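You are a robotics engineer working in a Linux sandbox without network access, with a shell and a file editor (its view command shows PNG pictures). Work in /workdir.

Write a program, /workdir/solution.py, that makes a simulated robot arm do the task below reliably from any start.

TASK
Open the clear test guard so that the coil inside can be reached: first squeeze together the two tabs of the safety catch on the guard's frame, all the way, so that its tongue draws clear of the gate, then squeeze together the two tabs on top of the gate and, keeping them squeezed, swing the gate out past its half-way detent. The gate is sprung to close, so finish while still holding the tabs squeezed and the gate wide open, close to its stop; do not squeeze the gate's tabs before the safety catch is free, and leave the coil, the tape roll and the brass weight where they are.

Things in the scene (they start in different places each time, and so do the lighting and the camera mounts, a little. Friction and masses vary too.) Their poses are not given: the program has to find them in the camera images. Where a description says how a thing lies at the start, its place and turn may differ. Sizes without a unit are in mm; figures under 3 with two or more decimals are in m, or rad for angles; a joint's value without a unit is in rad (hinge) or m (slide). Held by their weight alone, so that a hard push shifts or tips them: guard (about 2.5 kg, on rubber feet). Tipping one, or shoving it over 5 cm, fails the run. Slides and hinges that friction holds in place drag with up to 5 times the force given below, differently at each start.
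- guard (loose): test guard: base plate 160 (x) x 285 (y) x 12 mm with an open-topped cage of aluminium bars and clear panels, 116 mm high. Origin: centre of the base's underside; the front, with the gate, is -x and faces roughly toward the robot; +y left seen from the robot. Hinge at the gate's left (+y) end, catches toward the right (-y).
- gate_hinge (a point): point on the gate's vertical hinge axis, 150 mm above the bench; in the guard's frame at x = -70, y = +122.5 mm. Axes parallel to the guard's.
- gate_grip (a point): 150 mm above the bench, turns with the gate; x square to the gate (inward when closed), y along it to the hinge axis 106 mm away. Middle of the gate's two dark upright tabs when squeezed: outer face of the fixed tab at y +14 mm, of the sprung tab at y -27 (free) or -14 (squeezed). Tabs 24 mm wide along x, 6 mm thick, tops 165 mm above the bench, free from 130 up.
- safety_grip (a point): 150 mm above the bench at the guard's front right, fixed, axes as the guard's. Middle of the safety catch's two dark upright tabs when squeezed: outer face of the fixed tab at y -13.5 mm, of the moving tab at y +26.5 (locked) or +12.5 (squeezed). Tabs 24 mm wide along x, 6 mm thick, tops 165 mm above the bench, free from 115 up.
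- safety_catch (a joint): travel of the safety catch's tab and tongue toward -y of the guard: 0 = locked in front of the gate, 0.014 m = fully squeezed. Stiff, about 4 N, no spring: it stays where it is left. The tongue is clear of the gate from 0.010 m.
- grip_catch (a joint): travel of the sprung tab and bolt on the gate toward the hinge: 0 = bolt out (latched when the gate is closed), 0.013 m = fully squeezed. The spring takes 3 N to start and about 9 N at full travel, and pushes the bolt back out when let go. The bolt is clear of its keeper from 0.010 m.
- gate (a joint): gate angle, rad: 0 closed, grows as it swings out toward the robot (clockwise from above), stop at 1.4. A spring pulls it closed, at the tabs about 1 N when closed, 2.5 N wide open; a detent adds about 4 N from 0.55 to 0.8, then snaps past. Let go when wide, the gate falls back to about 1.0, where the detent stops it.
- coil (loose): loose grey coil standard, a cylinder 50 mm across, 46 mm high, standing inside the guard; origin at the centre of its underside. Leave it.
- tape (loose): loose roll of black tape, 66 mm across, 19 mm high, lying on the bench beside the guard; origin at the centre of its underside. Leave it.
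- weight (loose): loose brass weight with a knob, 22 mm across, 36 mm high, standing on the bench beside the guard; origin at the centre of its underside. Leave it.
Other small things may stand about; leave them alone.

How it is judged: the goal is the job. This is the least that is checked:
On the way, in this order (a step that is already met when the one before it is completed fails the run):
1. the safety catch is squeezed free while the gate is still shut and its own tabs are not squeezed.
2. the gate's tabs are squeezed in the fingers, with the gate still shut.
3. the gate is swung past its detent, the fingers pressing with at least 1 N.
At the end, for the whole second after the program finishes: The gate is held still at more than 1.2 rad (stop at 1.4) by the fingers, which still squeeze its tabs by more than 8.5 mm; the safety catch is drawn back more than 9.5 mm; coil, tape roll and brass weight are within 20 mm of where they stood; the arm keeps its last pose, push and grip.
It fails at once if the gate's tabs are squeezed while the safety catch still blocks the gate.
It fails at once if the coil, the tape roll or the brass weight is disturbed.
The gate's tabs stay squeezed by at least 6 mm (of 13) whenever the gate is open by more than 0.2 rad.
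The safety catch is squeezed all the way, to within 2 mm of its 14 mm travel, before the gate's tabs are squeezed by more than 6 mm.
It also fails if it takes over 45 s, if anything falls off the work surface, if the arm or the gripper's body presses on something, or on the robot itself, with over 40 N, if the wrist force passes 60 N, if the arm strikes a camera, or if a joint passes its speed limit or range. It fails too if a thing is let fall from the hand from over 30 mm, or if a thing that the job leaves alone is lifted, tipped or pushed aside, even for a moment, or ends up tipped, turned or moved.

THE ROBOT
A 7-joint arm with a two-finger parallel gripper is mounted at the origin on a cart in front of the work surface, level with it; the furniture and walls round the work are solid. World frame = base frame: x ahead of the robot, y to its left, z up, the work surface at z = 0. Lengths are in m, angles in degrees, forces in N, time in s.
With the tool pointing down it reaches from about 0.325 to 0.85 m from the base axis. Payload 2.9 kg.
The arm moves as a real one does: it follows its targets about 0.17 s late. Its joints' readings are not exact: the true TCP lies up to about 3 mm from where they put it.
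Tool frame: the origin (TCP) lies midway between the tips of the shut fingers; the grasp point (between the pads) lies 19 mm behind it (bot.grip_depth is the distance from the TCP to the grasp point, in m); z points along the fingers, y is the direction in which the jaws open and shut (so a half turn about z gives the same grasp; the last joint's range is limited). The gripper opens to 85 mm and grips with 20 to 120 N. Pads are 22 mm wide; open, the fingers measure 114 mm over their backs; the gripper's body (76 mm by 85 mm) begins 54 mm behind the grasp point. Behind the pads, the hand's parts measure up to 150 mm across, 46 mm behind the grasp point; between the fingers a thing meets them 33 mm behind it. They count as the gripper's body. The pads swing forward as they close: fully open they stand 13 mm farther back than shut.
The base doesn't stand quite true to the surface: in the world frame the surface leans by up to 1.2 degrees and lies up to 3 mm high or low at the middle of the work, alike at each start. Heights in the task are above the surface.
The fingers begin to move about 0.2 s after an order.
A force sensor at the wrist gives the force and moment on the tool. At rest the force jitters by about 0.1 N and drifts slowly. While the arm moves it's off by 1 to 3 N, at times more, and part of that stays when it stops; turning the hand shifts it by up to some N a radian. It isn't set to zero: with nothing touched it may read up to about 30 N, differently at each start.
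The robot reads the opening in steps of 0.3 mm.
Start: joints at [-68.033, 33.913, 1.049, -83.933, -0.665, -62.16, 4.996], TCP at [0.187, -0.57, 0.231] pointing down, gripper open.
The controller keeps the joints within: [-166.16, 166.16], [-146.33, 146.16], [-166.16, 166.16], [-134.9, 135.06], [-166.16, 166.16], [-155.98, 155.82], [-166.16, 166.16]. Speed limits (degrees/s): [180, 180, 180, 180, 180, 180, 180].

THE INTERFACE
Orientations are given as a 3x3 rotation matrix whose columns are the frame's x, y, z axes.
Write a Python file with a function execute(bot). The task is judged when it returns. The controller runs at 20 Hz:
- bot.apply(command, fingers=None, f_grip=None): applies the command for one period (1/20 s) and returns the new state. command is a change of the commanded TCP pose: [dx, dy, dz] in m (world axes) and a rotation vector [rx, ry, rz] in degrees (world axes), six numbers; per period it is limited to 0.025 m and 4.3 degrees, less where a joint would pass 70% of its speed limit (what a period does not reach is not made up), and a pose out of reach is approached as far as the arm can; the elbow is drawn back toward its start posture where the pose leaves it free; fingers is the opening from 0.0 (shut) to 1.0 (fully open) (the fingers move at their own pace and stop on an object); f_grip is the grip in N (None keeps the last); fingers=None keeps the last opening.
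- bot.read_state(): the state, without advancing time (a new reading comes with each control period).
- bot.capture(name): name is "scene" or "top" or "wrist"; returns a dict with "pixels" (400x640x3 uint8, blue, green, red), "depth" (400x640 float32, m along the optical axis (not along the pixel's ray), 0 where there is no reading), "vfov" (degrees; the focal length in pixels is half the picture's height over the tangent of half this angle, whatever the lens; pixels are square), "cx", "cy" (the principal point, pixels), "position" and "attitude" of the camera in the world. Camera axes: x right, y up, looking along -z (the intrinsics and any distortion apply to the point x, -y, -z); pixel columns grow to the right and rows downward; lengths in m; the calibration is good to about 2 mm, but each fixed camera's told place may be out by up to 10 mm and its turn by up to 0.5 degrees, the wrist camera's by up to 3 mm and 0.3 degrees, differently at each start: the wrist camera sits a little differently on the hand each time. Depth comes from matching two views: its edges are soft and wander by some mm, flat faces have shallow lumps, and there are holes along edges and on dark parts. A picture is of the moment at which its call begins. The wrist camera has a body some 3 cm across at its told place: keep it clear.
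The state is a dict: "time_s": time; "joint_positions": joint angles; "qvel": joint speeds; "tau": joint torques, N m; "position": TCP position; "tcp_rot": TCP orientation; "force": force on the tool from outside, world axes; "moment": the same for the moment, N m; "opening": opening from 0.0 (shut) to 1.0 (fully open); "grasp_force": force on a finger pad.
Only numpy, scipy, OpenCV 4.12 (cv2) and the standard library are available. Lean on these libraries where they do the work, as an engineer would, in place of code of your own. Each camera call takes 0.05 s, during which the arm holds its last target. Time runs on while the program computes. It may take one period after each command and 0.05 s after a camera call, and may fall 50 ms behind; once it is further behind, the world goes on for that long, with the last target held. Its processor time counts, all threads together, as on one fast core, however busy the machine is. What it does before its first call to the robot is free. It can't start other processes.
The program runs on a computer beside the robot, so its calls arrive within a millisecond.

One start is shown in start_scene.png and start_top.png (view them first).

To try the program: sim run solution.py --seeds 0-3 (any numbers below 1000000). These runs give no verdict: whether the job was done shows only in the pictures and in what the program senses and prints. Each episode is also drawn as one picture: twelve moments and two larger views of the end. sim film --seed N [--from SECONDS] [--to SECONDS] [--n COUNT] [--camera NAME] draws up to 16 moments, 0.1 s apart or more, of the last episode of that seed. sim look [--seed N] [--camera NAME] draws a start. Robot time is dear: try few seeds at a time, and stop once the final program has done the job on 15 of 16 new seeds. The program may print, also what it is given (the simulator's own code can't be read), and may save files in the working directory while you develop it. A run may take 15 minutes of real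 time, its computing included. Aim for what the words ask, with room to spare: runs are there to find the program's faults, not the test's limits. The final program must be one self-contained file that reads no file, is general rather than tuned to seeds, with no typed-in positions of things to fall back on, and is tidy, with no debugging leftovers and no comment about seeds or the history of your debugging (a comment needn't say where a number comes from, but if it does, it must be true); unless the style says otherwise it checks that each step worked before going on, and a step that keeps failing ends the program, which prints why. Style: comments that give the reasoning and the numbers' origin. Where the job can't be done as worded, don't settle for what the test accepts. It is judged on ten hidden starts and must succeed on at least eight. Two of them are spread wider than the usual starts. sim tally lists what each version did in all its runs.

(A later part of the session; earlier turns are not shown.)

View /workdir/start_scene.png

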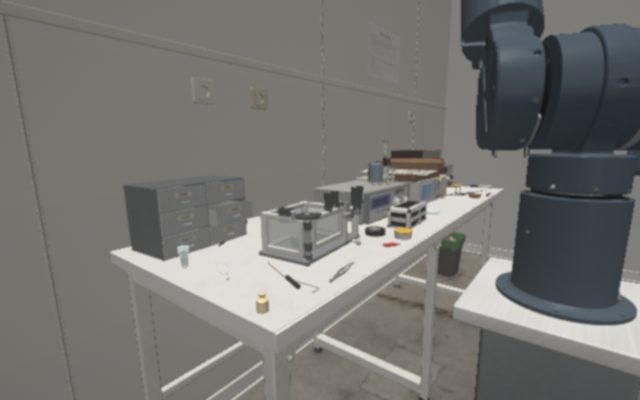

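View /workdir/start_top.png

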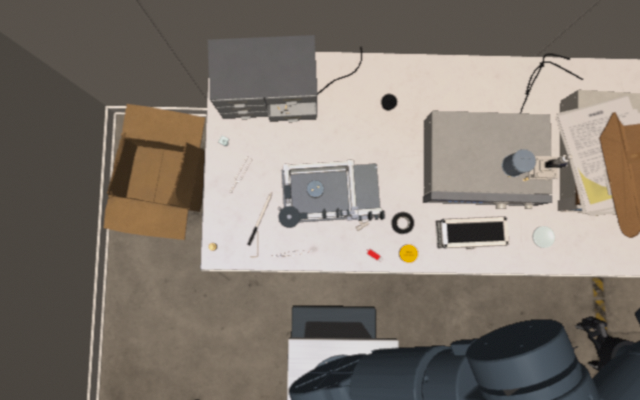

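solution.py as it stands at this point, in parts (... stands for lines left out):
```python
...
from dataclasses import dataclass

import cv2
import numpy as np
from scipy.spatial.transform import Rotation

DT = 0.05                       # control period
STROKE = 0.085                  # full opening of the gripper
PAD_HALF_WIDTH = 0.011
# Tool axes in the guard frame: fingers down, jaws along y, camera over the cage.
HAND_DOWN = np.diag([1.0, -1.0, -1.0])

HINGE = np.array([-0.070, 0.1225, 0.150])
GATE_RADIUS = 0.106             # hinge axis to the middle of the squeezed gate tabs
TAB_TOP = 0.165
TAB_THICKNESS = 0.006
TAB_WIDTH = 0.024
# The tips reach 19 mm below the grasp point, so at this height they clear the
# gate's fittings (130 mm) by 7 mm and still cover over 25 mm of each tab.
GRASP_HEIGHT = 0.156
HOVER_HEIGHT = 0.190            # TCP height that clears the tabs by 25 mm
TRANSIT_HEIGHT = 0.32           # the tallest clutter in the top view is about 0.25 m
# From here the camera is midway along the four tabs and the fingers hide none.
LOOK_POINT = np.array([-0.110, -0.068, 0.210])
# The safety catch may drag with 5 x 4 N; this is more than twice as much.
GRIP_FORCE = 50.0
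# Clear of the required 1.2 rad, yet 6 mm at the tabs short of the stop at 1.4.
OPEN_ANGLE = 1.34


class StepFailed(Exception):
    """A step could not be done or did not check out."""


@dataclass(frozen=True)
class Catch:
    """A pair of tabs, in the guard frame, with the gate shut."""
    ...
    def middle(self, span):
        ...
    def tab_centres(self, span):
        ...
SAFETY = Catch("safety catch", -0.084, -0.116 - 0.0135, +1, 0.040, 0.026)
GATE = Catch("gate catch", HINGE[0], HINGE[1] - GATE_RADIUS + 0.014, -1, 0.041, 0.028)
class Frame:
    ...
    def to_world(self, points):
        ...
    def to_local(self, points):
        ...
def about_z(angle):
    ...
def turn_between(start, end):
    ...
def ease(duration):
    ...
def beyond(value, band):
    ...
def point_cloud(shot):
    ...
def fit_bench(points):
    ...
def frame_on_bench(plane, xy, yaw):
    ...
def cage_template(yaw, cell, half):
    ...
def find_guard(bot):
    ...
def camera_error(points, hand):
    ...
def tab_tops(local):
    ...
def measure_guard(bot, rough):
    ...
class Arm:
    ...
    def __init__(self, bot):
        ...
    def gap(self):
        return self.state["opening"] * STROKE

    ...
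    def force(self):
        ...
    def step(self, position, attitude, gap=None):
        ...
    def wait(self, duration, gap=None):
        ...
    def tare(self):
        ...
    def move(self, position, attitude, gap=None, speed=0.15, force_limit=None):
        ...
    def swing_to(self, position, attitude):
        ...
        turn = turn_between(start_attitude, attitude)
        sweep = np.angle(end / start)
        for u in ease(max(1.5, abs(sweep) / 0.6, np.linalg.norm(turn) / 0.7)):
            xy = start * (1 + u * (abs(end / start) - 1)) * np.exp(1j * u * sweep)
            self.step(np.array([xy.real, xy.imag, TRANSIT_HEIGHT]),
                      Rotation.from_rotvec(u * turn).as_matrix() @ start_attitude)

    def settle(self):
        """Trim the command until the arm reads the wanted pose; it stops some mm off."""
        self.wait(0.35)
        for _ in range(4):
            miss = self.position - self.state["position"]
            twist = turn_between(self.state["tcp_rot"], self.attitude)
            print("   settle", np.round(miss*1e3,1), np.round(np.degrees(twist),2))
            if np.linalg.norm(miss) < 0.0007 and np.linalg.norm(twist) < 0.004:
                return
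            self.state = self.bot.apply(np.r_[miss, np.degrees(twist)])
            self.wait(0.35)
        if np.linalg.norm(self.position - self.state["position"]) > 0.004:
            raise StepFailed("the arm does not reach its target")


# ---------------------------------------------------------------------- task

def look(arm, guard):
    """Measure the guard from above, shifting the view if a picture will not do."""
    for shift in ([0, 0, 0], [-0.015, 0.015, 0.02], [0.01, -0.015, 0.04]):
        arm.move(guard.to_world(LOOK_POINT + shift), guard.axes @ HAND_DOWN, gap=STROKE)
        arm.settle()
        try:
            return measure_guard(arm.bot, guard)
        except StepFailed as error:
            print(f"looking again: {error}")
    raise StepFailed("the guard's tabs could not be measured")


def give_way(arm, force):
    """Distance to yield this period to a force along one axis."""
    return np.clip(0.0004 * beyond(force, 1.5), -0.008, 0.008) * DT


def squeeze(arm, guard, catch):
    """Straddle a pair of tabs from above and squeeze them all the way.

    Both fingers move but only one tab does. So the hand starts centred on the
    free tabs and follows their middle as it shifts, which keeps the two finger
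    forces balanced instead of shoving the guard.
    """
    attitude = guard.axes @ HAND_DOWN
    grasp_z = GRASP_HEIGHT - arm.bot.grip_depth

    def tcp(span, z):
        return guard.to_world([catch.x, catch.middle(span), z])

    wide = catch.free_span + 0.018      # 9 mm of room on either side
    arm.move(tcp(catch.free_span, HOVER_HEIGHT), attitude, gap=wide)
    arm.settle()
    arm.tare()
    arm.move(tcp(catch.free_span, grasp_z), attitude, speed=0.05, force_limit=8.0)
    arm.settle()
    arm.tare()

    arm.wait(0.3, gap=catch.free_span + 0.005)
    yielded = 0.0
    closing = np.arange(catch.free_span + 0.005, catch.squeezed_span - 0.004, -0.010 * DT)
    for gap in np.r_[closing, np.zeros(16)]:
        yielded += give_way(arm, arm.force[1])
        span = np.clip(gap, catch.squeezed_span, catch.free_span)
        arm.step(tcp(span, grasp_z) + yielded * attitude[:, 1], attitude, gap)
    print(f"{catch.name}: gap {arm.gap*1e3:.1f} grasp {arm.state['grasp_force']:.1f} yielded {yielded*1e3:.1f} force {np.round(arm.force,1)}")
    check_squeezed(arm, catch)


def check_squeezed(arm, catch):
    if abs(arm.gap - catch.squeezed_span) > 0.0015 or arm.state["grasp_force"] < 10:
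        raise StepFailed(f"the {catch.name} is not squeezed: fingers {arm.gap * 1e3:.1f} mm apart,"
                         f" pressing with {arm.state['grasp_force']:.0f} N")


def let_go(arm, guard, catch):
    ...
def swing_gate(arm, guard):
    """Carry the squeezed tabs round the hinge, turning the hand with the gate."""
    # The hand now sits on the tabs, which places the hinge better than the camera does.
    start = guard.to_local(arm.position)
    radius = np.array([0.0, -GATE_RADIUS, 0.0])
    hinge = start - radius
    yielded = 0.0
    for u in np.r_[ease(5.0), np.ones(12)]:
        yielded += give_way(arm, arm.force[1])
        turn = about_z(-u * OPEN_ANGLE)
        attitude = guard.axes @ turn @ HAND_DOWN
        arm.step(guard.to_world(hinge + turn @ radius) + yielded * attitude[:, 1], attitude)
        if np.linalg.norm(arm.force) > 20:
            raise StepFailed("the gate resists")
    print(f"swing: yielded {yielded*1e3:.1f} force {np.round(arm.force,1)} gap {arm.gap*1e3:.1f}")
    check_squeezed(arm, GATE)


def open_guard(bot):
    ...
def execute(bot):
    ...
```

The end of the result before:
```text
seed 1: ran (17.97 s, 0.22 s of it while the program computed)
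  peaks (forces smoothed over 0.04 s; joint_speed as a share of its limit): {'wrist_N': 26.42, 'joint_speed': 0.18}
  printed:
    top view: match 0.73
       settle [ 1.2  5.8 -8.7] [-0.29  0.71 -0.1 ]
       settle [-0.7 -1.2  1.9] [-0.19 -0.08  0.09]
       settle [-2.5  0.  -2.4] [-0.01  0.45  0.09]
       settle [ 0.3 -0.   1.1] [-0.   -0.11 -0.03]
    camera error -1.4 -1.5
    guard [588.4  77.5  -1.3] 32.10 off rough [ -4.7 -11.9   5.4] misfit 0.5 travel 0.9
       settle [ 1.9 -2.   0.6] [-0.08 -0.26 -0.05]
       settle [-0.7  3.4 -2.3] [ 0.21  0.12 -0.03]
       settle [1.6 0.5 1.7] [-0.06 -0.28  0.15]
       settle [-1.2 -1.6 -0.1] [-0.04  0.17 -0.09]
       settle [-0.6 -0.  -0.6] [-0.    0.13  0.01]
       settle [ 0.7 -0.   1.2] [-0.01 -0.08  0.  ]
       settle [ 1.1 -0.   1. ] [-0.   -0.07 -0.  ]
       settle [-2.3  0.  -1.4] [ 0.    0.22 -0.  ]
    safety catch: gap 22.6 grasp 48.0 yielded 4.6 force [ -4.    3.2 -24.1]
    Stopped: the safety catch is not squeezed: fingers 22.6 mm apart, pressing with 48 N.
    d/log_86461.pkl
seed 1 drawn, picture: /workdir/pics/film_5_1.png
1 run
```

```bash
cd /workdir; cat > tr.py <<'E'
import pickle,sys,numpy as np
from scipy.spatial.transform import Rotation as Rot
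np.set_printoptions(suppress=True,linewidth=200,precision=1,floatmode='fixed')
L,C=pickle.load(open(sys.argv[1],'rb'));t0,t1=map(float,sys.argv[2:4]);k=int(sys.argv[4]) if len(sys.argv)>4 else 1
cp=np.array([0.187,-0.57,0.231]);ref=None;f=1
for i,(c,fi,s) in enumerate(L):
    cp=cp+c[:3]
    if fi is not None:f=fi
    if t0<=s['time_s']<=t1 and i%k==0:
        if ref is None:ref=s
        R=ref['tcp_rot'];Rs=s['tcp_rot']
        print('%.2f'%s['time_s'],'cmd',(cp-ref['position'])@R*1e3,'pos',(s['position']-ref['position'])@R*1e3,'rot',np.degrees(Rot.from_matrix(R.T@Rs).as_rotvec()),'F',(s['force']-ref['force'])@Rs,'M',(s['moment']-ref['moment'])@Rs*10,'gap %.1f/%.1f g %.1f'%(f*85,s['opening']*85,s['grasp_force']))
E
python3 tr.py d/log_86461.pkl 4.6 18 2
```

View /workdir/pics/film_5_1.png

```text
4.64 cmd [ 7.1 -3.3  8.7] pos [0.0 0.0 0.0] rot [0.0 0.0 0.0] F [0.0 0.0 0.0] M [0.0 0.0 0.0] gap 85.0/84.9 g 0.0
4.74 cmd [ 7.1 -3.3  8.7] pos [ 0.9 -1.0  2.2] rot [ 0.0 -0.2  0.0] F [-0.4  0.7 -0.8] M [-0.6 -0.4  0.0] gap 85.0/84.9 g 0.0
4.84 cmd [ 7.1 -3.3  8.7] pos [ 5.0 -3.8  7.9] rot [ 0.2 -0.5 -0.1] F [ 0.7 -0.5  0.6] M [0.2 0.6 0.0] gap 85.0/84.9 g 0.0
4.94 cmd [ 7.1 -3.3  8.7] pos [ 5.7 -4.3 10.2] rot [ 0.3 -0.7  0.0] F [ 0.0 -0.2  0.4] M [0.0 0.2 0.0] gap 85.0/84.9 g 0.0
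5.04 cmd [ 5.8 -2.7  6.8] pos [ 6.3 -3.6  9.4] rot [ 0.2 -0.6  0.3] F [-0.2 -0.2 -0.0] M [-0.2  0.2 -0.0] gap 85.0/84.9 g 0.0
5.14 cmd [ 5.8 -2.7  6.8] pos [ 6.5 -2.9  8.2] rot [ 0.0 -0.5  0.3] F [ 0.1 -0.0 -0.2] M [-0.1  0.2  0.0] gap 85.0/84.9 g 0.0
5.24 cmd [ 5.8 -2.7  6.8] pos [ 6.3 -2.5  7.2] rot [-0.1 -0.5  0.2] F [ 0.0 -0.4  0.2] M [-0.1  0.0 -0.0] gap 85.0/84.9 g 0.0
5.34 cmd [ 5.8 -2.7  6.8] pos [ 6.6 -2.2  6.2] rot [-0.2 -0.4  0.2] F [-0.2 -0.2  0.1] M [-0.1  0.1  0.1] gap 85.0/84.9 g 0.0
5.44 cmd [ 3.7 -4.1  9.1] pos [ 7.0 -1.9  5.5] rot [-0.2 -0.3  0.1] F [-0.0 -0.1 -0.3] M [-0.1  0.1  0.0] gap 85.0/84.9 g 0.0
5.54 cmd [ 3.7 -4.1  9.1] pos [ 6.7 -2.2  6.6] rot [-0.2 -0.4  0.1] F [ 0.3  0.0 -0.4] M [-0.1  0.2  0.0] gap 85.0/84.9 g 0.0
5.64 cmd [ 3.7 -4.1  9.1] pos [ 5.8 -2.9  8.7] rot [-0.0 -0.6  0.1] F [-0.1 -0.2  0.5] M [0.0 0.1 0.0] gap 85.0/84.9 g 0.0
5.74 cmd [ 3.7 -4.1  9.1] pos [ 5.2 -3.2  9.2] rot [ 0.0 -0.7  0.0] F [-0.0 -0.3  0.2] M [-0.2  0.3  0.1] gap 85.0/84.9 g 0.0
5.84 cmd [ 3.9 -3.9  8.0] pos [ 4.3 -3.6  9.0] rot [ 0.1 -0.8  0.0] F [-0.1  0.1  0.1] M [-0.1  0.1  0.0] gap 85.0/84.9 g 0.0
5.94 cmd [ 3.9 -3.9  8.0] pos [ 4.2 -3.7  8.6] rot [ 0.1 -0.8  0.0] F [-0.2 -0.2  0.2] M [-0.2  0.1  0.0] gap 85.0/84.9 g 0.0
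6.04 cmd [ 3.9 -3.9  8.0] pos [ 4.2 -3.7  7.8] rot [ 0.1 -0.8  0.1] F [-0.3 -0.0 -0.0] M [-0.1  0.2  0.1] gap 85.0/84.9 g 0.0
6.14 cmd [ 3.9 -3.9  8.0] pos [ 4.1 -3.7  7.5] rot [ 0.1 -0.8  0.1] F [-0.2 -0.2  0.1] M [-0.1  0.1  0.0] gap 85.0/84.9 g 0.0
6.42 cmd [ 4.8 -1.9  8.5] pos [ 3.8 -3.9  7.9] rot [ 0.1 -0.8  0.1] F [-0.3 -0.2  0.2] M [-0.1  0.1  0.0] gap 58.0/84.9 g 0.0
6.52 cmd [10.8 12.2 12.3] pos [ 4.3 -3.2  7.7] rot [ 0.1 -0.8 -0.0] F [-1.0 -0.5  0.1] M [ 0.2 -0.4 -0.0] gap 58.0/84.9 g 0.0
6.62 cmd [19.4 32.3 17.5] pos [10.4  1.2  8.3] rot [ 0.1 -0.7 -0.3] F [ 0.0 -2.4  0.1] M [ 1.3  0.2 -0.0] gap 58.0/79.5 g 0.0
6.72 cmd [25.4 46.5 21.3] pos [16.7 16.7 12.6] rot [ 0.1 -0.7  0.0] F [-1.4  0.2 -0.4] M [-0.0  0.0 -0.0] gap 58.0/65.8 g 0.0
6.82 cmd [26.3 48.5 21.8] pos [21.4 34.6 19.0] rot [-0.0 -1.1  0.3] F [0.2 0.9 1.2] M [-1.1  0.3 -0.0] gap 58.0/58.0 g 0.0
6.92 cmd [26.3 48.5 21.8] pos [24.3 43.0 23.9] rot [ 0.0 -1.3  0.2] F [0.0 0.2 1.1] M [-0.7  0.5  0.0] gap 58.0/58.0 g 0.0
7.02 cmd [26.3 48.5 21.8] pos [25.4 45.4 23.6] rot [-0.0 -1.3  0.1] F [0.0 0.1 0.2] M [-0.1  0.3 -0.0] gap 58.0/58.0 g 0.0
7.12 cmd [26.3 48.5 21.8] pos [26.6 46.3 22.5] rot [-0.1 -1.2 -0.1] F [-0.1 -0.4  0.0] M [-0.1  0.4  0.0] gap 58.0/58.0 g 0.0
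7.22 cmd [26.8 51.2 21.1] pos [27.1 46.8 22.0] rot [-0.1 -1.1 -0.2] F [-0.3 -0.2  0.2] M [-0.1  0.1  0.0] gap 58.0/58.0 g 0.0
7.32 cmd [26.8 51.2 21.1] pos [28.5 47.5 21.3] rot [-0.2 -1.0 -0.3] F [-0.1 -0.3  0.2] M [ 0.2  0.5 -0.1] gap 58.0/58.0 g 0.0
7.42 cmd [26.8 51.2 21.1] pos [27.6 49.9 20.2] rot [-0.4 -1.0 -0.2] F [-0.3 -0.1  0.2] M [-0.1  0.1  0.1] gap 58.0/58.0 g 0.0
7.52 cmd [26.8 51.2 21.1] pos [25.9 52.2 19.5] rot [-0.5 -1.0 -0.1] F [-0.4 -0.3  0.1] M [ 0.0  0.1 -0.0] gap 58.0/58.0 g 0.0
7.62 cmd [27.9 48.0 23.5] pos [25.1 53.8 19.0] rot [-0.7 -1.0  0.0] F [-0.4  0.1 -0.2] M [-0.3  0.0 -0.0] gap 58.0/58.0 g 0.0
7.72 cmd [27.9 48.0 23.5] pos [24.3 52.3 21.2] rot [-0.4 -1.1  0.3] F [-0.4  0.0  0.2] M [-0.1 -0.1 -0.0] gap 58.0/58.0 g 0.0
7.82 cmd [27.9 48.0 23.5] pos [25.1 50.0 22.9] rot [-0.2 -1.2  0.2] F [-0.1 -0.3 -0.4] M [ 0.0  0.3 -0.1] gap 58.0/58.0 g 0.0
7.92 cmd [27.9 48.0 23.5] pos [25.4 48.5 23.5] rot [-0.1 -1.2  0.1] F [-0.3 -0.1  0.2] M [-0.0  0.2  0.0] gap 58.0/58.0 g 0.0
8.02 cmd [29.5 48.4 21.8] pos [25.6 47.8 23.5] rot [-0.1 -1.2  0.1] F [-0.4 -0.3  0.1] M [ 0.1 -0.1  0.1] gap 58.0/58.0 g 0.0
8.12 cmd [29.5 48.4 21.8] pos [27.1 47.9 22.4] rot [-0.2 -1.1 -0.0] F [-0.0 -0.1 -0.2] M [-0.1  0.2  0.0] gap 58.0/58.0 g 0.0
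8.22 cmd [29.5 48.4 21.8] pos [27.9 47.7 22.1] rot [-0.2 -1.0 -0.1] F [-0.0 -0.4  0.5] M [0.1 0.0 0.0] gap 58.0/58.0 g 0.0
8.32 cmd [29.5 48.4 21.8] pos [28.9 48.3 21.8] rot [-0.4 -0.9 -0.1] F [-0.3 -0.1  0.1] M [-0.0  0.2  0.0] gap 58.0/58.0 g 0.0
8.42 cmd [27.6 49.2 21.9] pos [29.0 48.3 21.5] rot [-0.4 -0.8 -0.1] F [-0.1 -0.2  0.0] M [0.1 0.2 0.1] gap 58.0/58.0 g 0.0
8.52 cmd [27.6 49.2 21.9] pos [28.5 49.2 21.1] rot [-0.4 -0.8 -0.1] F [-0.4 -0.2 -0.0] M [-0.1  0.1  0.0] gap 58.0/58.0 g 0.0
8.62 cmd [27.6 49.2 21.9] pos [28.2 49.8 20.8] rot [-0.5 -0.8 -0.0] F [-0.2 -0.2  0.1] M [-0.0  0.1 -0.0] gap 58.0/58.0 g 0.0
8.72 cmd [27.6 49.2 21.9] pos [28.3 49.8 20.9] rot [-0.4 -0.8 -0.0] F [-0.2 -0.2 -0.0] M [-0.1  0.2 -0.0] gap 58.0/58.0 g 0.0
8.82 cmd [27.6 49.2 21.9] pos [28.1 49.5 21.8] rot [-0.4 -0.8 -0.0] F [-0.2 -0.2  0.2] M [-0.0  0.1 -0.0] gap 58.0/58.0 g 0.0
8.92 cmd [27.6 49.2 21.9] pos [28.0 49.5 21.9] rot [-0.4 -0.9 -0.0] F [-0.2 -0.4  0.1] M [-0.0  0.1  0.0] gap 58.0/58.0 g 0.0
9.02 cmd [27.6 49.2 23.1] pos [28.1 49.6 21.8] rot [-0.4 -0.8 -0.0] F [-0.1 -0.2  0.1] M [-0.1  0.2 -0.1] gap 58.0/58.0 g 0.0
9.12 cmd [27.6 49.2 26.5] pos [27.9 49.5 22.0] rot [-0.4 -0.9 -0.0] F [-0.3 -0.2 -0.1] M [-0.1  0.2  0.0] gap 58.0/58.0 g 0.0
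9.22 cmd [27.5 49.2 31.8] pos [27.3 49.2 23.5] rot [-0.3 -1.0 -0.0] F [ 0.0 -0.1 -0.4] M [-0.1  0.2 -0.0] gap 58.0/58.0 g 0.0
9.32 cmd [27.4 49.3 38.6] pos [29.0 50.4 26.7] rot [-0.4 -0.8 -0.0] F [ 0.1 -0.3  0.0] M [-0.0  0.2  0.1] gap 58.0/58.0 g 0.0
9.42 cmd [27.2 49.3 46.3] pos [31.3 51.9 31.6] rot [-0.6 -0.6 -0.0] F [ 0.6  0.1 -0.3] M [-0.5  0.6  0.1] gap 58.0/58.0 g 0.0
9.52 cmd [27.1 49.3 54.1] pos [29.4 50.7 40.1] rot [-0.5 -0.8 -0.0] F [-0.2 -0.4  0.1] M [ 0.0  0.1 -0.0] gap 58.0/58.0 g 0.0
9.62 cmd [26.9 49.4 61.4] pos [27.9 49.9 48.7] rot [-0.4 -0.9 -0.0] F [-0.3 -0.4 -0.1] M [0.0 0.1 0.0] gap 58.0/58.0 g 0.0
9.72 cmd [26.8 49.4 67.6] pos [27.4 49.7 56.6] rot [-0.3 -0.9 -0.0] F [-0.0 -0.1  0.0] M [0.1 0.2 0.0] gap 58.0/58.0 g 0.0
9.82 cmd [26.8 49.4 72.0] pos [27.0 49.6 63.5] rot [-0.3 -0.9 -0.0] F [ 0.1  0.1 -0.1] M [ 0.0  0.1 -0.0] gap 58.0/58.0 g 0.0
9.92 cmd [26.7 49.4 74.3] pos [26.7 49.5 69.0] rot [-0.3 -1.0 -0.0] F [-0.3 -0.3  0.4] M [-0.0  0.1 -0.1] gap 58.0/58.0 g 0.0
10.02 cmd [26.7 49.4 74.6] pos [26.5 49.4 72.5] rot [-0.3 -1.0 -0.0] F [-0.0 -0.3  0.6] M [-0.1  0.2  0.0] gap 58.0/58.0 g 0.0
10.12 cmd [26.7 49.4 74.6] pos [26.5 49.5 73.9] rot [-0.3 -1.0 -0.0] F [-0.1 -0.0  0.2] M [-0.1  0.1  0.1] gap 58.0/58.0 g 0.0
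10.22 cmd [26.7 49.4 74.6] pos [26.7 49.6 73.9] rot [-0.4 -0.9 -0.0] F [0.1 0.1 0.1] M [-0.1  0.2  0.1] gap 58.0/58.0 g 0.0
10.32 cmd [26.7 49.4 74.6] pos [26.6 49.6 73.9] rot [-0.4 -0.9 -0.0] F [0.0 0.1 0.1] M [-0.1  0.2  0.0] gap 58.0/58.0 g 0.0
10.42 cmd [26.2 49.2 75.2] pos [26.5 49.5 73.8] rot [-0.4 -0.9 -0.0] F [ 0.1 -0.0  0.1] M [-0.1  0.2  0.0] gap 58.0/58.0 g 0.0
10.52 cmd [26.2 49.2 75.2] pos [26.2 49.3 74.5] rot [-0.3 -1.0 -0.0] F [ 0.1  0.3 -0.0] M [-0.2  0.3  0.0] gap 58.0/58.0 g 0.0
10.62 cmd [26.2 49.2 75.2] pos [25.7 49.0 75.5] rot [-0.3 -1.0 -0.0] F [ 0.3 -0.0  0.3] M [-0.1  0.2 -0.0] gap 58.0/58.0 g 0.0
10.72 cmd [26.2 49.2 75.2] pos [25.5 48.9 75.7] rot [-0.3 -1.1 -0.0] F [-0.1 -0.1  0.2] M [-0.0  0.1 -0.0] gap 58.0/58.0 g 0.0
10.82 cmd [26.8 49.6 74.0] pos [25.4 48.8 75.6] rot [-0.3 -1.1 -0.0] F [ 0.1 -0.1  0.1] M [-0.1  0.2  0.0] gap 58.0/58.0 g 0.0
10.92 cmd [26.8 49.6 74.0] pos [25.3 48.8 75.6] rot [-0.3 -1.1 -0.0] F [ 0.1 -0.0  0.2] M [-0.0  0.1  0.0] gap 58.0/58.0 g 0.0
11.02 cmd [26.8 49.6 74.0] pos [25.2 48.7 75.5] rot [-0.3 -1.1 -0.0] F [ 0.1 -0.0  0.1] M [-0.0  0.1 -0.0] gap 58.0/58.0 g 0.0
11.12 cmd [26.8 49.6 74.0] pos [25.1 48.7 75.5] rot [-0.3 -1.1 -0.0] F [ 0.1 -0.0  0.2] M [-0.1  0.2 -0.1] gap 58.0/58.0 g 0.0
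11.22 cmd [27.8 50.2 73.1] pos [25.8 49.1 75.1] rot [-0.3 -1.0 -0.0] F [-0.1 -0.3  0.2] M [-0.0  0.1 -0.0] gap 58.0/58.0 g 0.0
11.32 cmd [27.8 50.2 73.1] pos [27.9 50.4 73.8] rot [-0.4 -0.8 -0.0] F [ 0.3 -0.3 -0.1] M [-0.2  0.3  0.1] gap 58.0/58.0 g 0.0
11.42 cmd [27.8 50.2 73.1] pos [28.6 50.9 73.4] rot [-0.5 -0.7 -0.0] F [ 0.1 -0.0  0.2] M [-0.0  0.2 -0.0] gap 58.0/58.0 g 0.0
11.52 cmd [27.8 50.2 73.1] pos [28.1 50.5 73.2] rot [-0.4 -0.8 -0.0] F [-0.2  0.1  0.1] M [-0.0  0.0 -0.0] gap 58.0/58.0 g 0.0
11.62 cmd [25.8 48.9 74.4] pos [27.7 50.3 73.1] rot [-0.4 -0.9 -0.0] F [ 0.0 -0.1  0.2] M [-0.1  0.2 -0.0] gap 58.0/58.0 g 0.0
11.72 cmd [25.8 48.9 74.4] pos [27.6 50.2 73.0] rot [-0.4 -0.9 -0.0] F [-0.0  0.1  0.2] M [-0.0  0.2  0.1] gap 58.0/58.0 g 0.0
11.82 cmd [25.8 48.9 74.4] pos [27.5 50.2 73.0] rot [-0.4 -0.9 -0.0] F [-0.0  0.0  0.3] M [-0.0  0.2  0.1] gap 58.0/58.0 g 0.0
11.92 cmd [25.8 48.9 74.4] pos [27.5 50.1 73.0] rot [-0.4 -0.9 -0.0] F [-0.1 -0.1  0.3] M [0.0 0.1 0.0] gap 58.0/58.0 g 0.0
12.02 cmd [25.8 48.9 74.4] pos [27.4 50.1 72.9] rot [-0.4 -0.9 -0.0] F [0.0 0.1 0.2] M [-0.0  0.1  0.0] gap 58.0/58.0 g 0.0
12.12 cmd [25.8 48.9 74.4] pos [26.8 49.7 72.9] rot [-0.3 -1.0 -0.0] F [ 0.1 -0.1  0.3] M [-0.0  0.1  0.0] gap 58.0/58.0 g 0.0
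12.22 cmd [25.8 48.9 74.4] pos [26.5 49.6 72.8] rot [-0.3 -1.0 -0.0] F [0.2 0.1 0.2] M [-0.1  0.2  0.0] gap 45.0/58.0 g 0.0
12.32 cmd [25.8 48.9 74.4] pos [26.4 49.5 73.1] rot [-0.3 -1.0 -0.0] F [0.1 0.2 0.0] M [-0.2  0.3  0.1] gap 45.0/58.0 g 0.0
12.42 cmd [25.8 48.9 74.4] pos [26.0 49.2 74.1] rot [-0.2 -1.1 -0.0] F [-0.2  0.1  0.3] M [-0.1  0.2 -0.0] gap 45.0/45.7 g 0.0
12.52 cmd [25.8 48.9 74.4] pos [25.9 49.1 74.2] rot [-0.2 -1.1 -0.0] F [-0.1 -0.2 -0.0] M [-0.1  0.2  0.1] gap 44.5/44.9 g 0.0
12.62 cmd [25.8 48.9 74.4] pos [25.8 49.1 74.1] rot [-0.2 -1.1 -0.0] F [-0.0 -0.0 -0.1] M [-0.1  0.2  0.0] gap 43.5/44.9 g 0.0
12.72 cmd [25.8 48.9 74.4] pos [25.8 49.1 74.1] rot [-0.2 -1.1 -0.0] F [-0.2 -0.2 -0.1] M [-0.1  0.2  0.0] gap 42.5/44.6 g 0.0
12.82 cmd [25.8 48.9 74.4] pos [25.7 49.0 74.1] rot [-0.2 -1.1 -0.0] F [-0.1 -0.1 -0.0] M [-0.1  0.2 -0.0] gap 41.5/43.5 g 0.0
12.92 cmd [25.8 48.9 74.4] pos [25.7 49.0 74.1] rot [-0.2 -1.1 -0.0] F [-0.2 -0.2 -0.1] M [-0.1  0.1  0.0] gap 40.5/42.5 g 0.0
13.02 cmd [25.8 49.2 74.4] pos [25.7 49.0 74.0] rot [-0.2 -1.1 -0.0] F [-0.2 -0.0 -0.0] M [-0.1  0.2  0.1] gap 39.5/41.4 g 0.0
13.12 cmd [25.8 49.7 74.4] pos [25.6 49.4 73.9] rot [-0.3 -1.1 -0.0] F [0.7 1.1 0.5] M [-2.6  1.4 -0.0] gap 38.5/40.6 g 0.6
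13.22 cmd [25.8 50.2 74.4] pos [25.6 49.8 73.8] rot [-0.3 -1.1 -0.1] F [1.0 3.4 0.8] M [-6.8  2.3  0.0] gap 37.5/39.5 g 1.7
13.32 cmd [25.8 50.8 74.4] pos [25.6 50.2 73.6] rot [-0.4 -1.1 -0.1] F [1.4 5.2 0.8] M [-10.0   2.7   0.5] gap 36.5/38.7 g 7.3
13.42 cmd [25.8 51.4 74.4] pos [25.6 50.6 73.6] rot [-0.4 -1.1 -0.1] F [ 1.0  5.5 -7.5] M [-9.7  2.2  0.8] gap 35.5/37.6 g 10.1
13.52 cmd [25.8 52.1 74.4] pos [25.5 51.1 73.6] rot [-0.4 -1.1 -0.1] F [  1.3   6.3 -11.9] M [-12.1   2.5   0.8] gap 34.5/36.8 g 10.6
13.62 cmd [25.8 52.8 74.4] pos [25.5 51.6 73.5] rot [-0.5 -1.1 -0.1] F [  1.3   8.3 -13.9] M [-15.8   2.9   1.1] gap 33.5/35.7 g 11.5
13.72 cmd [25.8 53.6 74.4] pos [25.5 52.1 73.4] rot [-0.5 -1.1 -0.2] F [  0.5   9.6 -14.6] M [-18.6   1.8   1.3] gap 32.5/34.7 g 12.2
13.82 cmd [25.8 54.4 74.4] pos [25.6 52.6 73.3] rot [-0.5 -1.1 -0.2] F [ -2.3   8.8 -16.3] M [-17.0  -4.4   1.5] gap 31.5/33.9 g 11.8
13.92 cmd [25.8 55.2 74.4] pos [25.6 53.2 73.2] rot [-0.5 -1.1 -0.2] F [ -4.6   8.3 -18.9] M [-16.9  -8.8   1.9] gap 30.5/32.8 g 11.7
14.02 cmd [25.8 56.0 74.4] pos [25.6 53.6 73.1] rot [-0.5 -1.1 -0.2] F [ -4.7  10.9 -18.0] M [-21.9  -8.7   2.2] gap 29.5/31.7 g 12.8
14.12 cmd [25.8 56.8 74.4] pos [25.6 54.2 73.1] rot [-0.5 -1.1 -0.2] F [ -4.4   7.8 -20.2] M [-16.3  -8.0   2.0] gap 28.5/30.9 g 11.3
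14.22 cmd [25.8 57.5 74.4] pos [25.6 54.7 73.0] rot [-0.5 -1.1 -0.2] F [ -3.7   6.6 -18.9] M [-13.3  -6.8   1.8] gap 27.5/29.8 g 10.7
14.32 cmd [25.8 58.2 74.4] pos [25.6 55.2 73.2] rot [-0.5 -1.1 -0.2] F [ -3.3   5.6 -18.3] M [-11.8  -5.8   1.6] gap 26.5/28.8 g 10.3
14.42 cmd [25.8 58.6 74.4] pos [25.7 55.7 73.3] rot [-0.5 -1.1 -0.2] F [ -2.8   4.8 -17.6] M [-10.1  -4.8   1.6] gap 25.5/27.7 g 9.9
14.52 cmd [25.8 58.7 74.4] pos [25.7 56.3 73.4] rot [-0.4 -1.2 -0.2] F [ -2.7   4.6 -18.0] M [-9.2 -4.2  1.4] gap 24.5/26.9 g 9.6
14.62 cmd [25.8 58.9 74.4] pos [25.7 56.7 73.3] rot [-0.5 -1.1 -0.2] F [ -2.6   5.5 -18.5] M [-11.3  -4.6   1.4] gap 23.5/25.8 g 10.2
14.72 cmd [25.8 59.0 74.4] pos [25.7 57.1 73.2] rot [-0.5 -1.1 -0.2] F [ -3.0   6.4 -18.9] M [-11.6  -5.6   1.6] gap 22.5/25.0 g 17.8
14.82 cmd [25.8 59.2 74.4] pos [25.7 57.4 73.1] rot [-0.5 -1.1 -0.2] F [ -3.3   6.9 -19.7] M [-10.5  -6.4   1.7] gap 0.0/24.2 g 28.6
14.92 cmd [25.8 59.4 74.4] pos [25.7 57.7 73.0] rot [-0.5 -1.1 -0.2] F [ -3.5   7.0 -20.7] M [-9.0 -7.3  1.8] gap 0.0/23.4 g 39.3
15.02 cmd [25.8 59.7 74.4] pos [25.7 57.9 73.0] rot [-0.5 -1.1 -0.2] F [ -4.4   7.7 -21.6] M [-8.0 -8.8  1.8] gap 0.0/22.6 g 48.9
15.12 cmd [25.8 59.9 74.4] pos [25.7 58.0 73.0] rot [-0.5 -1.1 -0.2] F [ -4.6   5.9 -22.7] M [-5.2 -9.0  1.9] gap 0.0/22.6 g 48.3
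15.22 cmd [25.8 60.1 74.4] pos [25.7 57.9 73.0] rot [-0.5 -1.1 -0.2] F [ -2.8   6.4 -20.8] M [-6.6 -5.3  1.8] gap 0.0/22.6 g 48.2
15.32 cmd [25.8 60.3 74.4] pos [25.7 58.0 73.0] rot [-0.5 -1.2 -0.2] F [ -3.2   5.1 -22.1] M [-3.9 -6.3  2.0] gap 0.0/22.6 g 48.0
15.42 cmd [25.8 60.4 74.4] pos [25.7 58.0 73.0] rot [-0.4 -1.2 -0.2] F [ -3.6   4.2 -23.2] M [-1.8 -7.0  1.9] gap 0.0/22.6 g 48.0
15.52 cmd [25.8 60.5 74.4] pos [25.7 58.0 73.0] rot [-0.4 -1.2 -0.2] F [ -3.9   3.3 -23.8] M [-0.2 -7.5  2.0] gap 0.0/22.6 g 48.0
15.62 cmd [25.8 60.5 74.4] pos [25.7 58.0 73.0] rot [-0.4 -1.2 -0.2] F [ -4.2   2.7 -24.3] M [ 1.0 -8.1  2.0] gap 0.0/22.6 g 48.0
15.72 cmd [25.8 60.5 74.4] pos [25.7 58.0 73.0] rot [-0.4 -1.2 -0.2] F [ -4.4   2.5 -24.6] M [ 1.4 -8.4  2.0] gap 0.0/22.6 g 48.0
15.82 cmd [25.8 60.5 74.4] pos [25.7 58.0 73.0] rot [-0.4 -1.2 -0.2] F [ -4.5   2.5 -24.7] M [ 1.6 -8.7  2.1] gap 0.0/22.6 g 48.0
15.92 cmd [25.8 60.5 74.4] pos [25.7 58.0 73.0] rot [-0.4 -1.2 -0.2] F [ -4.5   2.3 -24.9] M [ 1.8 -8.8  2.1] gap 0.0/22.6 g 48.0
16.02 cmd [25.8 60.5 74.4] pos [25.7 58.0 73.0] rot [-0.4 -1.2 -0.2] F [ -4.7   2.3 -25.0] M [ 1.9 -8.9  2.1] gap 0.0/22.6 g 48.0
16.12 cmd [25.8 60.5 74.4] pos [25.7 58.0 73.0] rot [-0.4 -1.2 -0.2] F [ -4.8   2.2 -25.0] M [ 2.0 -9.1  2.2] gap 0.0/22.6 g 48.0
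16.22 cmd [25.8 60.5 74.4] pos [25.7 58.0 73.0] rot [-0.4 -1.2 -0.2] F [ -4.9   2.2 -25.2] M [ 2.2 -9.1  2.2] gap 0.0/22.6 g 48.0
16.32 cmd [25.8 60.5 74.4] pos [25.7 58.0 73.0] rot [-0.4 -1.2 -0.3] F [ -3.0   3.8 -23.1] M [-1.7 -5.5  2.2] gap 0.0/22.6 g 48.3
16.42 cmd [25.8 60.5 74.4] pos [25.7 58.0 73.0] rot [-0.4 -1.2 -0.3] F [ -3.3   3.6 -23.3] M [-1.2 -5.9  2.2] gap 0.0/22.6 g 48.3
16.52 cmd [25.8 60.5 74.4] pos [25.7 58.0 73.0] rot [-0.4 -1.2 -0.3] F [ -3.5   3.6 -23.4] M [-1.1 -5.9  2.1] gap 0.0/22.6 g 48.3
```

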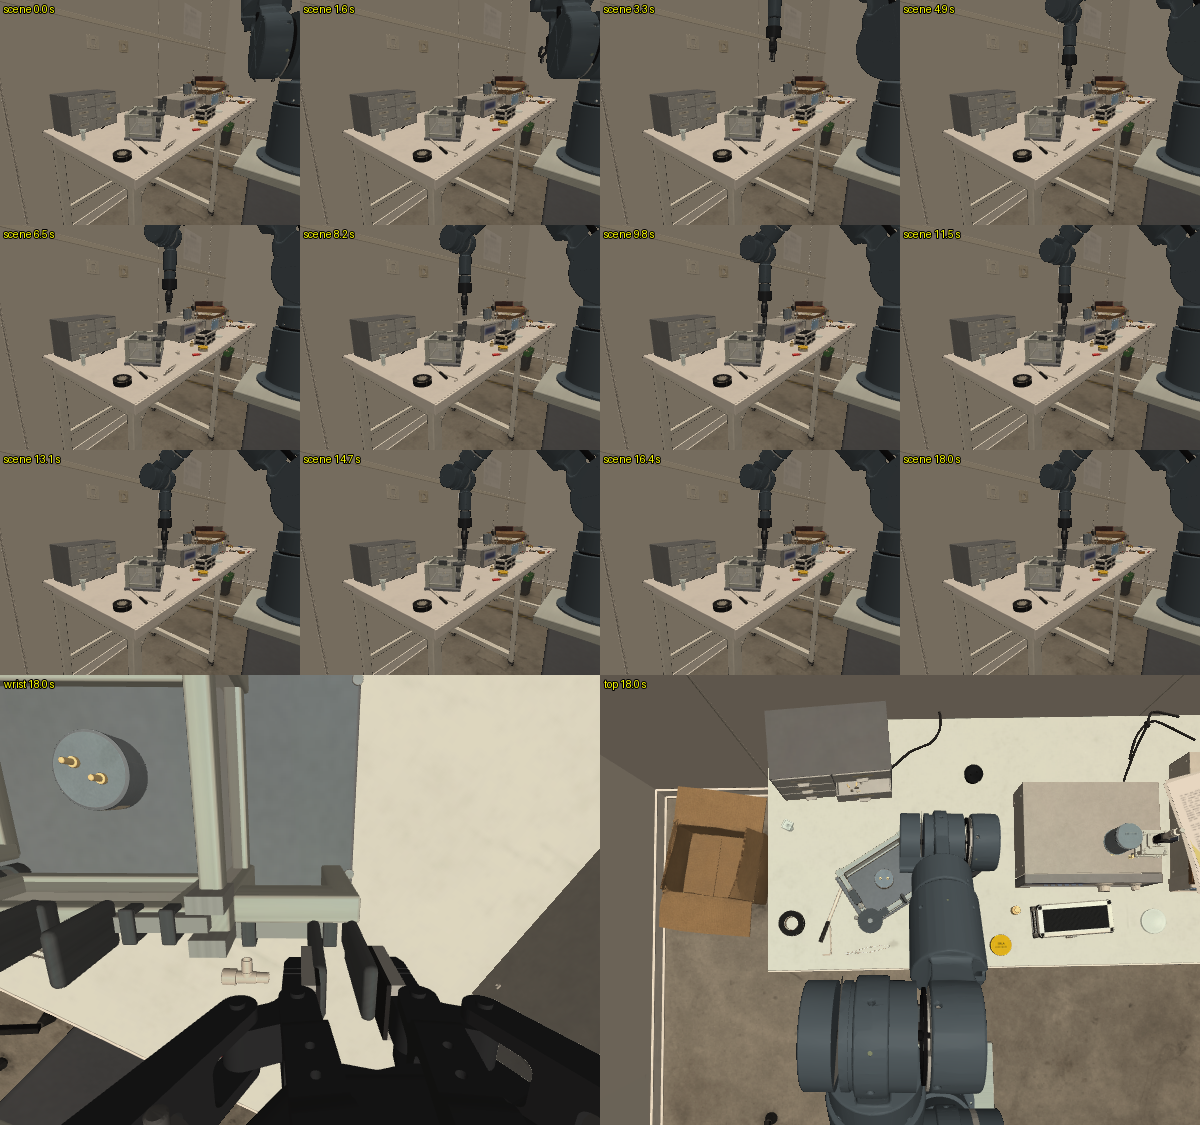

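```bash
cd /workdir; python3 tr.py d/log_86461.pkl 0 0.8 1 | cut -c1-110; python3 - <<'E'
import pickle,numpy as np
L,C=pickle.load(open('d/log_86461.pkl','rb'))
from solution import *
for n,c,s in C:
    if n=='wrist':
        T=Frame(s['position'],s['tcp_rot']).to_local(point_cloud(c))*1e3
        print(s['opening'])
        for sg in(-1,1):
            g=s['opening']*42.5
            q=T[(sg*T[:,1]>g+2)&(sg*T[:,1]<g+7)&(abs(T[:,0]-9.5)<1.5)&(T[:,2]<5)&(T[:,2]>-60)]
            print(len(q),np.percentile(q[:,2],[1,50,99]))
E
```

```text
0.24 cmd [ 4.4  0.6 -9.3] pos [0.0 0.0 0.0] rot [0.0 0.0 0.0] F [0.0 0.0 0.0] M [0.0 0.0 0.0] gap 85.0/84.9 g 
0.29 cmd [  4.3   0.6 -13.5] pos [ 0.0 -0.3  0.0] rot [ 0.0 -0.0 -0.0] F [-0.0 -0.3  0.0] M [ 0.3 -0.0  0.0] g
0.34 cmd [  4.2   0.6 -20.1] pos [-0.1 -0.3  0.2] rot [ 0.0 -0.0 -0.0] F [-0.1 -0.3  0.1] M [ 0.3 -0.0  0.0] g
0.39 cmd [  4.1   0.5 -28.9] pos [-0.2 -0.1 -0.0] rot [ 0.0 -0.0 -0.0] F [0.3 0.2 1.1] M [0.0 0.2 0.0] gap 85.
0.44 cmd [  3.9   0.5 -39.2] pos [-1.1 -0.2 -2.5] rot [ 0.0 -0.2 -0.0] F [-0.1 -0.0  2.5] M [ 0.3 -0.1  0.0] g
0.49 cmd [  3.7   0.5 -50.6] pos [-1.3 -0.2 -9.5] rot [-0.0 -0.3 -0.0] F [-0.8 -0.3  1.5] M [ 0.3 -0.4 -0.0] g
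0.54 cmd [  3.5   0.5 -62.3] pos [ -0.1   0.0 -19.9] rot [-0.0 -0.0  0.0] F [-0.5 -0.4  0.2] M [ 0.1  0.1 -0.0
0.59 cmd [  3.4   0.5 -73.7] pos [  0.9  -0.2 -31.3] rot [ 0.0  0.3 -0.0] F [-0.2  0.1  0.2] M [-0.1 -0.0  0.0
0.64 cmd [  3.2   0.5 -84.0] pos [  1.3  -1.2 -42.6] rot [ 0.1  0.4 -0.0] F [ 0.1 -0.2  0.7] M [0.3 0.0 0.0] g
0.69 cmd [  3.1   0.5 -92.8] pos [  1.4  -1.6 -54.0] rot [ 0.1  0.4 -0.0] F [-0.3 -0.4  0.8] M [ 0.4 -0.2  0.0
0.74 cmd [  2.9   0.5 -99.4] pos [  1.6  -1.4 -65.3] rot [ 0.1  0.5 -0.1] F [-0.5 -0.2  0.4] M [ 0.2 -0.2  0.0
0.79 cmd [   2.9    0.5 -103.6] pos [  1.7  -1.4 -75.8] rot [ 0.1  0.6 -0.1] F [-0.2 -0.1 -0.5] M [ 0.1 -0.2  
0.9990632318501171
762 [-59.57222344 -43.40200331 -18.31179348]
497 [-59.61816518 -44.79002173 -18.45518243]
0.9990632318501171
729 [-59.68651806 -42.70410626 -19.30960958]
456 [-59.27276253 -42.93347815 -18.32212225]
0.26557377049180325
640 [-57.9117738  -31.29827349   2.63624684]
567 [-58.03739124 -42.85625485  -7.85364671]
```

```bash
cd /workdir; python3 - <<'E'
s=open('solution.py').read()
a=s.index('    def settle(self):');b=s.index('# ---------------------------------------------------------------------- task')
s=s[:a]+'''    def settle(self, tolerance):
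        """Trim the command until the arm reads the wanted pose.

        The arm starts about 10 mm off its command, and after a move it creeps
        for half a second; trimming sooner than that makes it hunt.
        """
        for _ in range(3):
            self.wait(0.6)
            miss = self.position - self.state["position"]
            twist = turn_between(self.state["tcp_rot"], self.attitude)
            print("   settle %.1f"%self.state["time_s"], np.round(miss*1e3,1), np.round(np.degrees(twist),2))
            if np.linalg.norm(miss) < tolerance:
                return
            self.state = self.bot.apply(0.8 * np.r_[miss, np.degrees(twist)])
        self.wait(0.6)
        if np.linalg.norm(self.position - self.state["position"]) > 0.004:
            raise StepFailed("the arm does not reach its target")


'''+s[b:]
s=s.replace('''        return self.state["opening"] * STROKE
''','''        """Distance between the pads."""
        return self.state["opening"] * STROKE + FINGER_FLEX * self.state["grasp_force"]
''')
s=s.replace('''PAD_HALF_WIDTH = 0.011
''','''PAD_HALF_WIDTH = 0.011
PAD_SETBACK = 0.013             # fully open, the pads stand this much farther back than shut
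FINGER_FLEX = 0.000075          # m/N by which the opening reads low; measured on the tabs
''')
s=s.replace("arm.settle()\n        try","arm.settle(0.004)\n        try")
a=s.index('def give_way');b=s.index('def check_squeezed')
s=s[:a]+'''def give_way(arm):
    """Step, in tool axes, by which the hand yields this period to the wrist force."""
    return np.clip(YIELD_GAIN * beyond(arm.force, YIELD_BAND), -0.008, 0.008) * DT


def squeeze(arm, guard, catch):
    """Straddle a pair of tabs from above and squeeze them all the way.

    Both fingers move but only one tab does. So the hand starts centred on the
    free tabs and follows their middle as it shifts, which keeps the two finger
    forces balanced instead of shoving the guard.
    """
    attitude = guard.axes @ HAND_DOWN

    def grasp_pose(span):
        # The hand rises as the pads swing forward (along an arc, taken as a
        # parabola); otherwise they would drag the tabs down.
        height = GRASP_HEIGHT - arm.bot.grip_depth - PAD_SETBACK * (span / STROKE) ** 2
        return guard.to_world([catch.x, catch.middle(span), height])

    hover = guard.to_world([catch.x, catch.middle(catch.free_span), HOVER_HEIGHT])
    arm.move(hover, attitude, gap=catch.free_span + 0.018, speed=0.08)
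    arm.settle(0.003)
    arm.tare()
    arm.move(grasp_pose(catch.free_span), attitude, speed=0.05, force_limit=8.0)
    arm.settle(0.0012)
    arm.wait(0.1, gap=catch.free_span + 0.006)
    arm.tare()

    yielded = np.zeros(3)
    closing = np.arange(catch.free_span + 0.005, catch.squeezed_span - 0.004, -0.008 * DT)
    for gap in np.r_[closing, np.zeros(16)]:
        yielded += give_way(arm)
        span = np.clip(gap, catch.squeezed_span, catch.free_span)
        arm.step(grasp_pose(span) + attitude @ yielded, attitude, gap)
    print(f"{catch.name}: gap {arm.gap*1e3:.1f} grasp {arm.state['grasp_force']:.1f} yielded {np.round(yielded*1e3,1)} force {np.round(arm.force,1)}")
    check_squeezed(arm, catch)


'''+s[b:]
s=s.replace('''OPEN_ANGLE = 1.34
''','''OPEN_ANGLE = 1.34
YIELD_GAIN = np.array([0.0, 0.0006, 0.0002])
YIELD_BAND = np.array([0.0, 1.5, 3.0])
''')
s=s.replace('''    yielded = 0.0
    for u in np.r_[ease(5.0), np.ones(12)]:
        yielded += give_way(arm, arm.force[1])''','''    yielded = np.zeros(3)
    for u in np.r_[ease(5.0), np.ones(12)]:
        yielded += give_way(arm)''').replace("+ yielded * attitude[:, 1], attitude)","+ attitude @ yielded, attitude)").replace("yielded {yielded*1e3:.1f}","yielded {np.round(yielded*1e3,1)}")
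s=s.replace("GRASP_HEIGHT = 0.156","GRASP_HEIGHT = 0.157")
s=s.replace("arm.move(guard.to_world(LOOK_POINT + shift), guard.axes @ HAND_DOWN, gap=STROKE)","arm.move(guard.to_world(LOOK_POINT + shift), guard.axes @ HAND_DOWN, gap=STROKE, speed=0.1)")
open('solution.py','w').write(s)
E
cat solution.py wrap_tail.py > dev.py; sim run dev.py --seeds 1
```

```text
seed 1: ran (27.73 s, 0.28 s of it while the program computed)
  peaks (forces smoothed over 0.04 s; joint_speed as a share of its limit): {'wrist_N': 24.96, 'joint_speed': 0.18}
  printed:
    top view: match 0.73
       settle 5.2 [ 0.7  4.8 -7.6] [-0.47  0.72  0.03]
       settle 5.8 [-2.2  1.  -2.6] [-0.1   0.42  0.09]
    camera error -1.4 -1.4
    guard [588.2  77.8  -1.3] 32.29 off rough [ -4.6 -11.5   5.4] misfit 0.5 travel 0.9
       settle 7.4 [-1.3  4.6 -2.6] [0.08 0.27 0.11]
       settle 8.0 [-0.5 -2.7 -0.3] [-0.16  0.08 -0.07]
       settle 9.9 [ 0.6 -2.7  0.2] [-0.17 -0.03 -0.07]
       settle 10.6 [-0.4 -0.8  0. ] [-0.04  0.06 -0.03]
    safety catch: gap 26.0 grasp 49.1 yielded [0.  1.6 0.1] force [ 4.3 -1.7  0.7]
       settle 17.0 [-1.1 -0.4 -1.4] [-0.04  0.18  0.04]
    camera error -1.4 -1.5
    guard [588.2  77.2  -1.3] 32.13 off rough [-0.3 -0.5  0. ] misfit 0.6 travel 14.3
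       settle 18.9 [-0.4 -0.2 -0.1] [-0.02  0.03  0.05]
       settle 20.8 [-0.8 -0.8 -0.7] [-0.04  0.1  -0.04]
       settle 21.4 [0.1 0.4 0.6] [ 0.01 -0.05  0.05]
    gate catch: gap 29.7 grasp 48.3 yielded [ 0.  -3.2 -5.5] force [ -7.2  -0.6 -13.7]
    Stopped: the gate catch is not squeezed: fingers 29.7 mm apart, pressing with 48 N.
    d/log_86461.pkl
seed 1 drawn, picture: /workdir/pics/film_6_1.png
1 run
```

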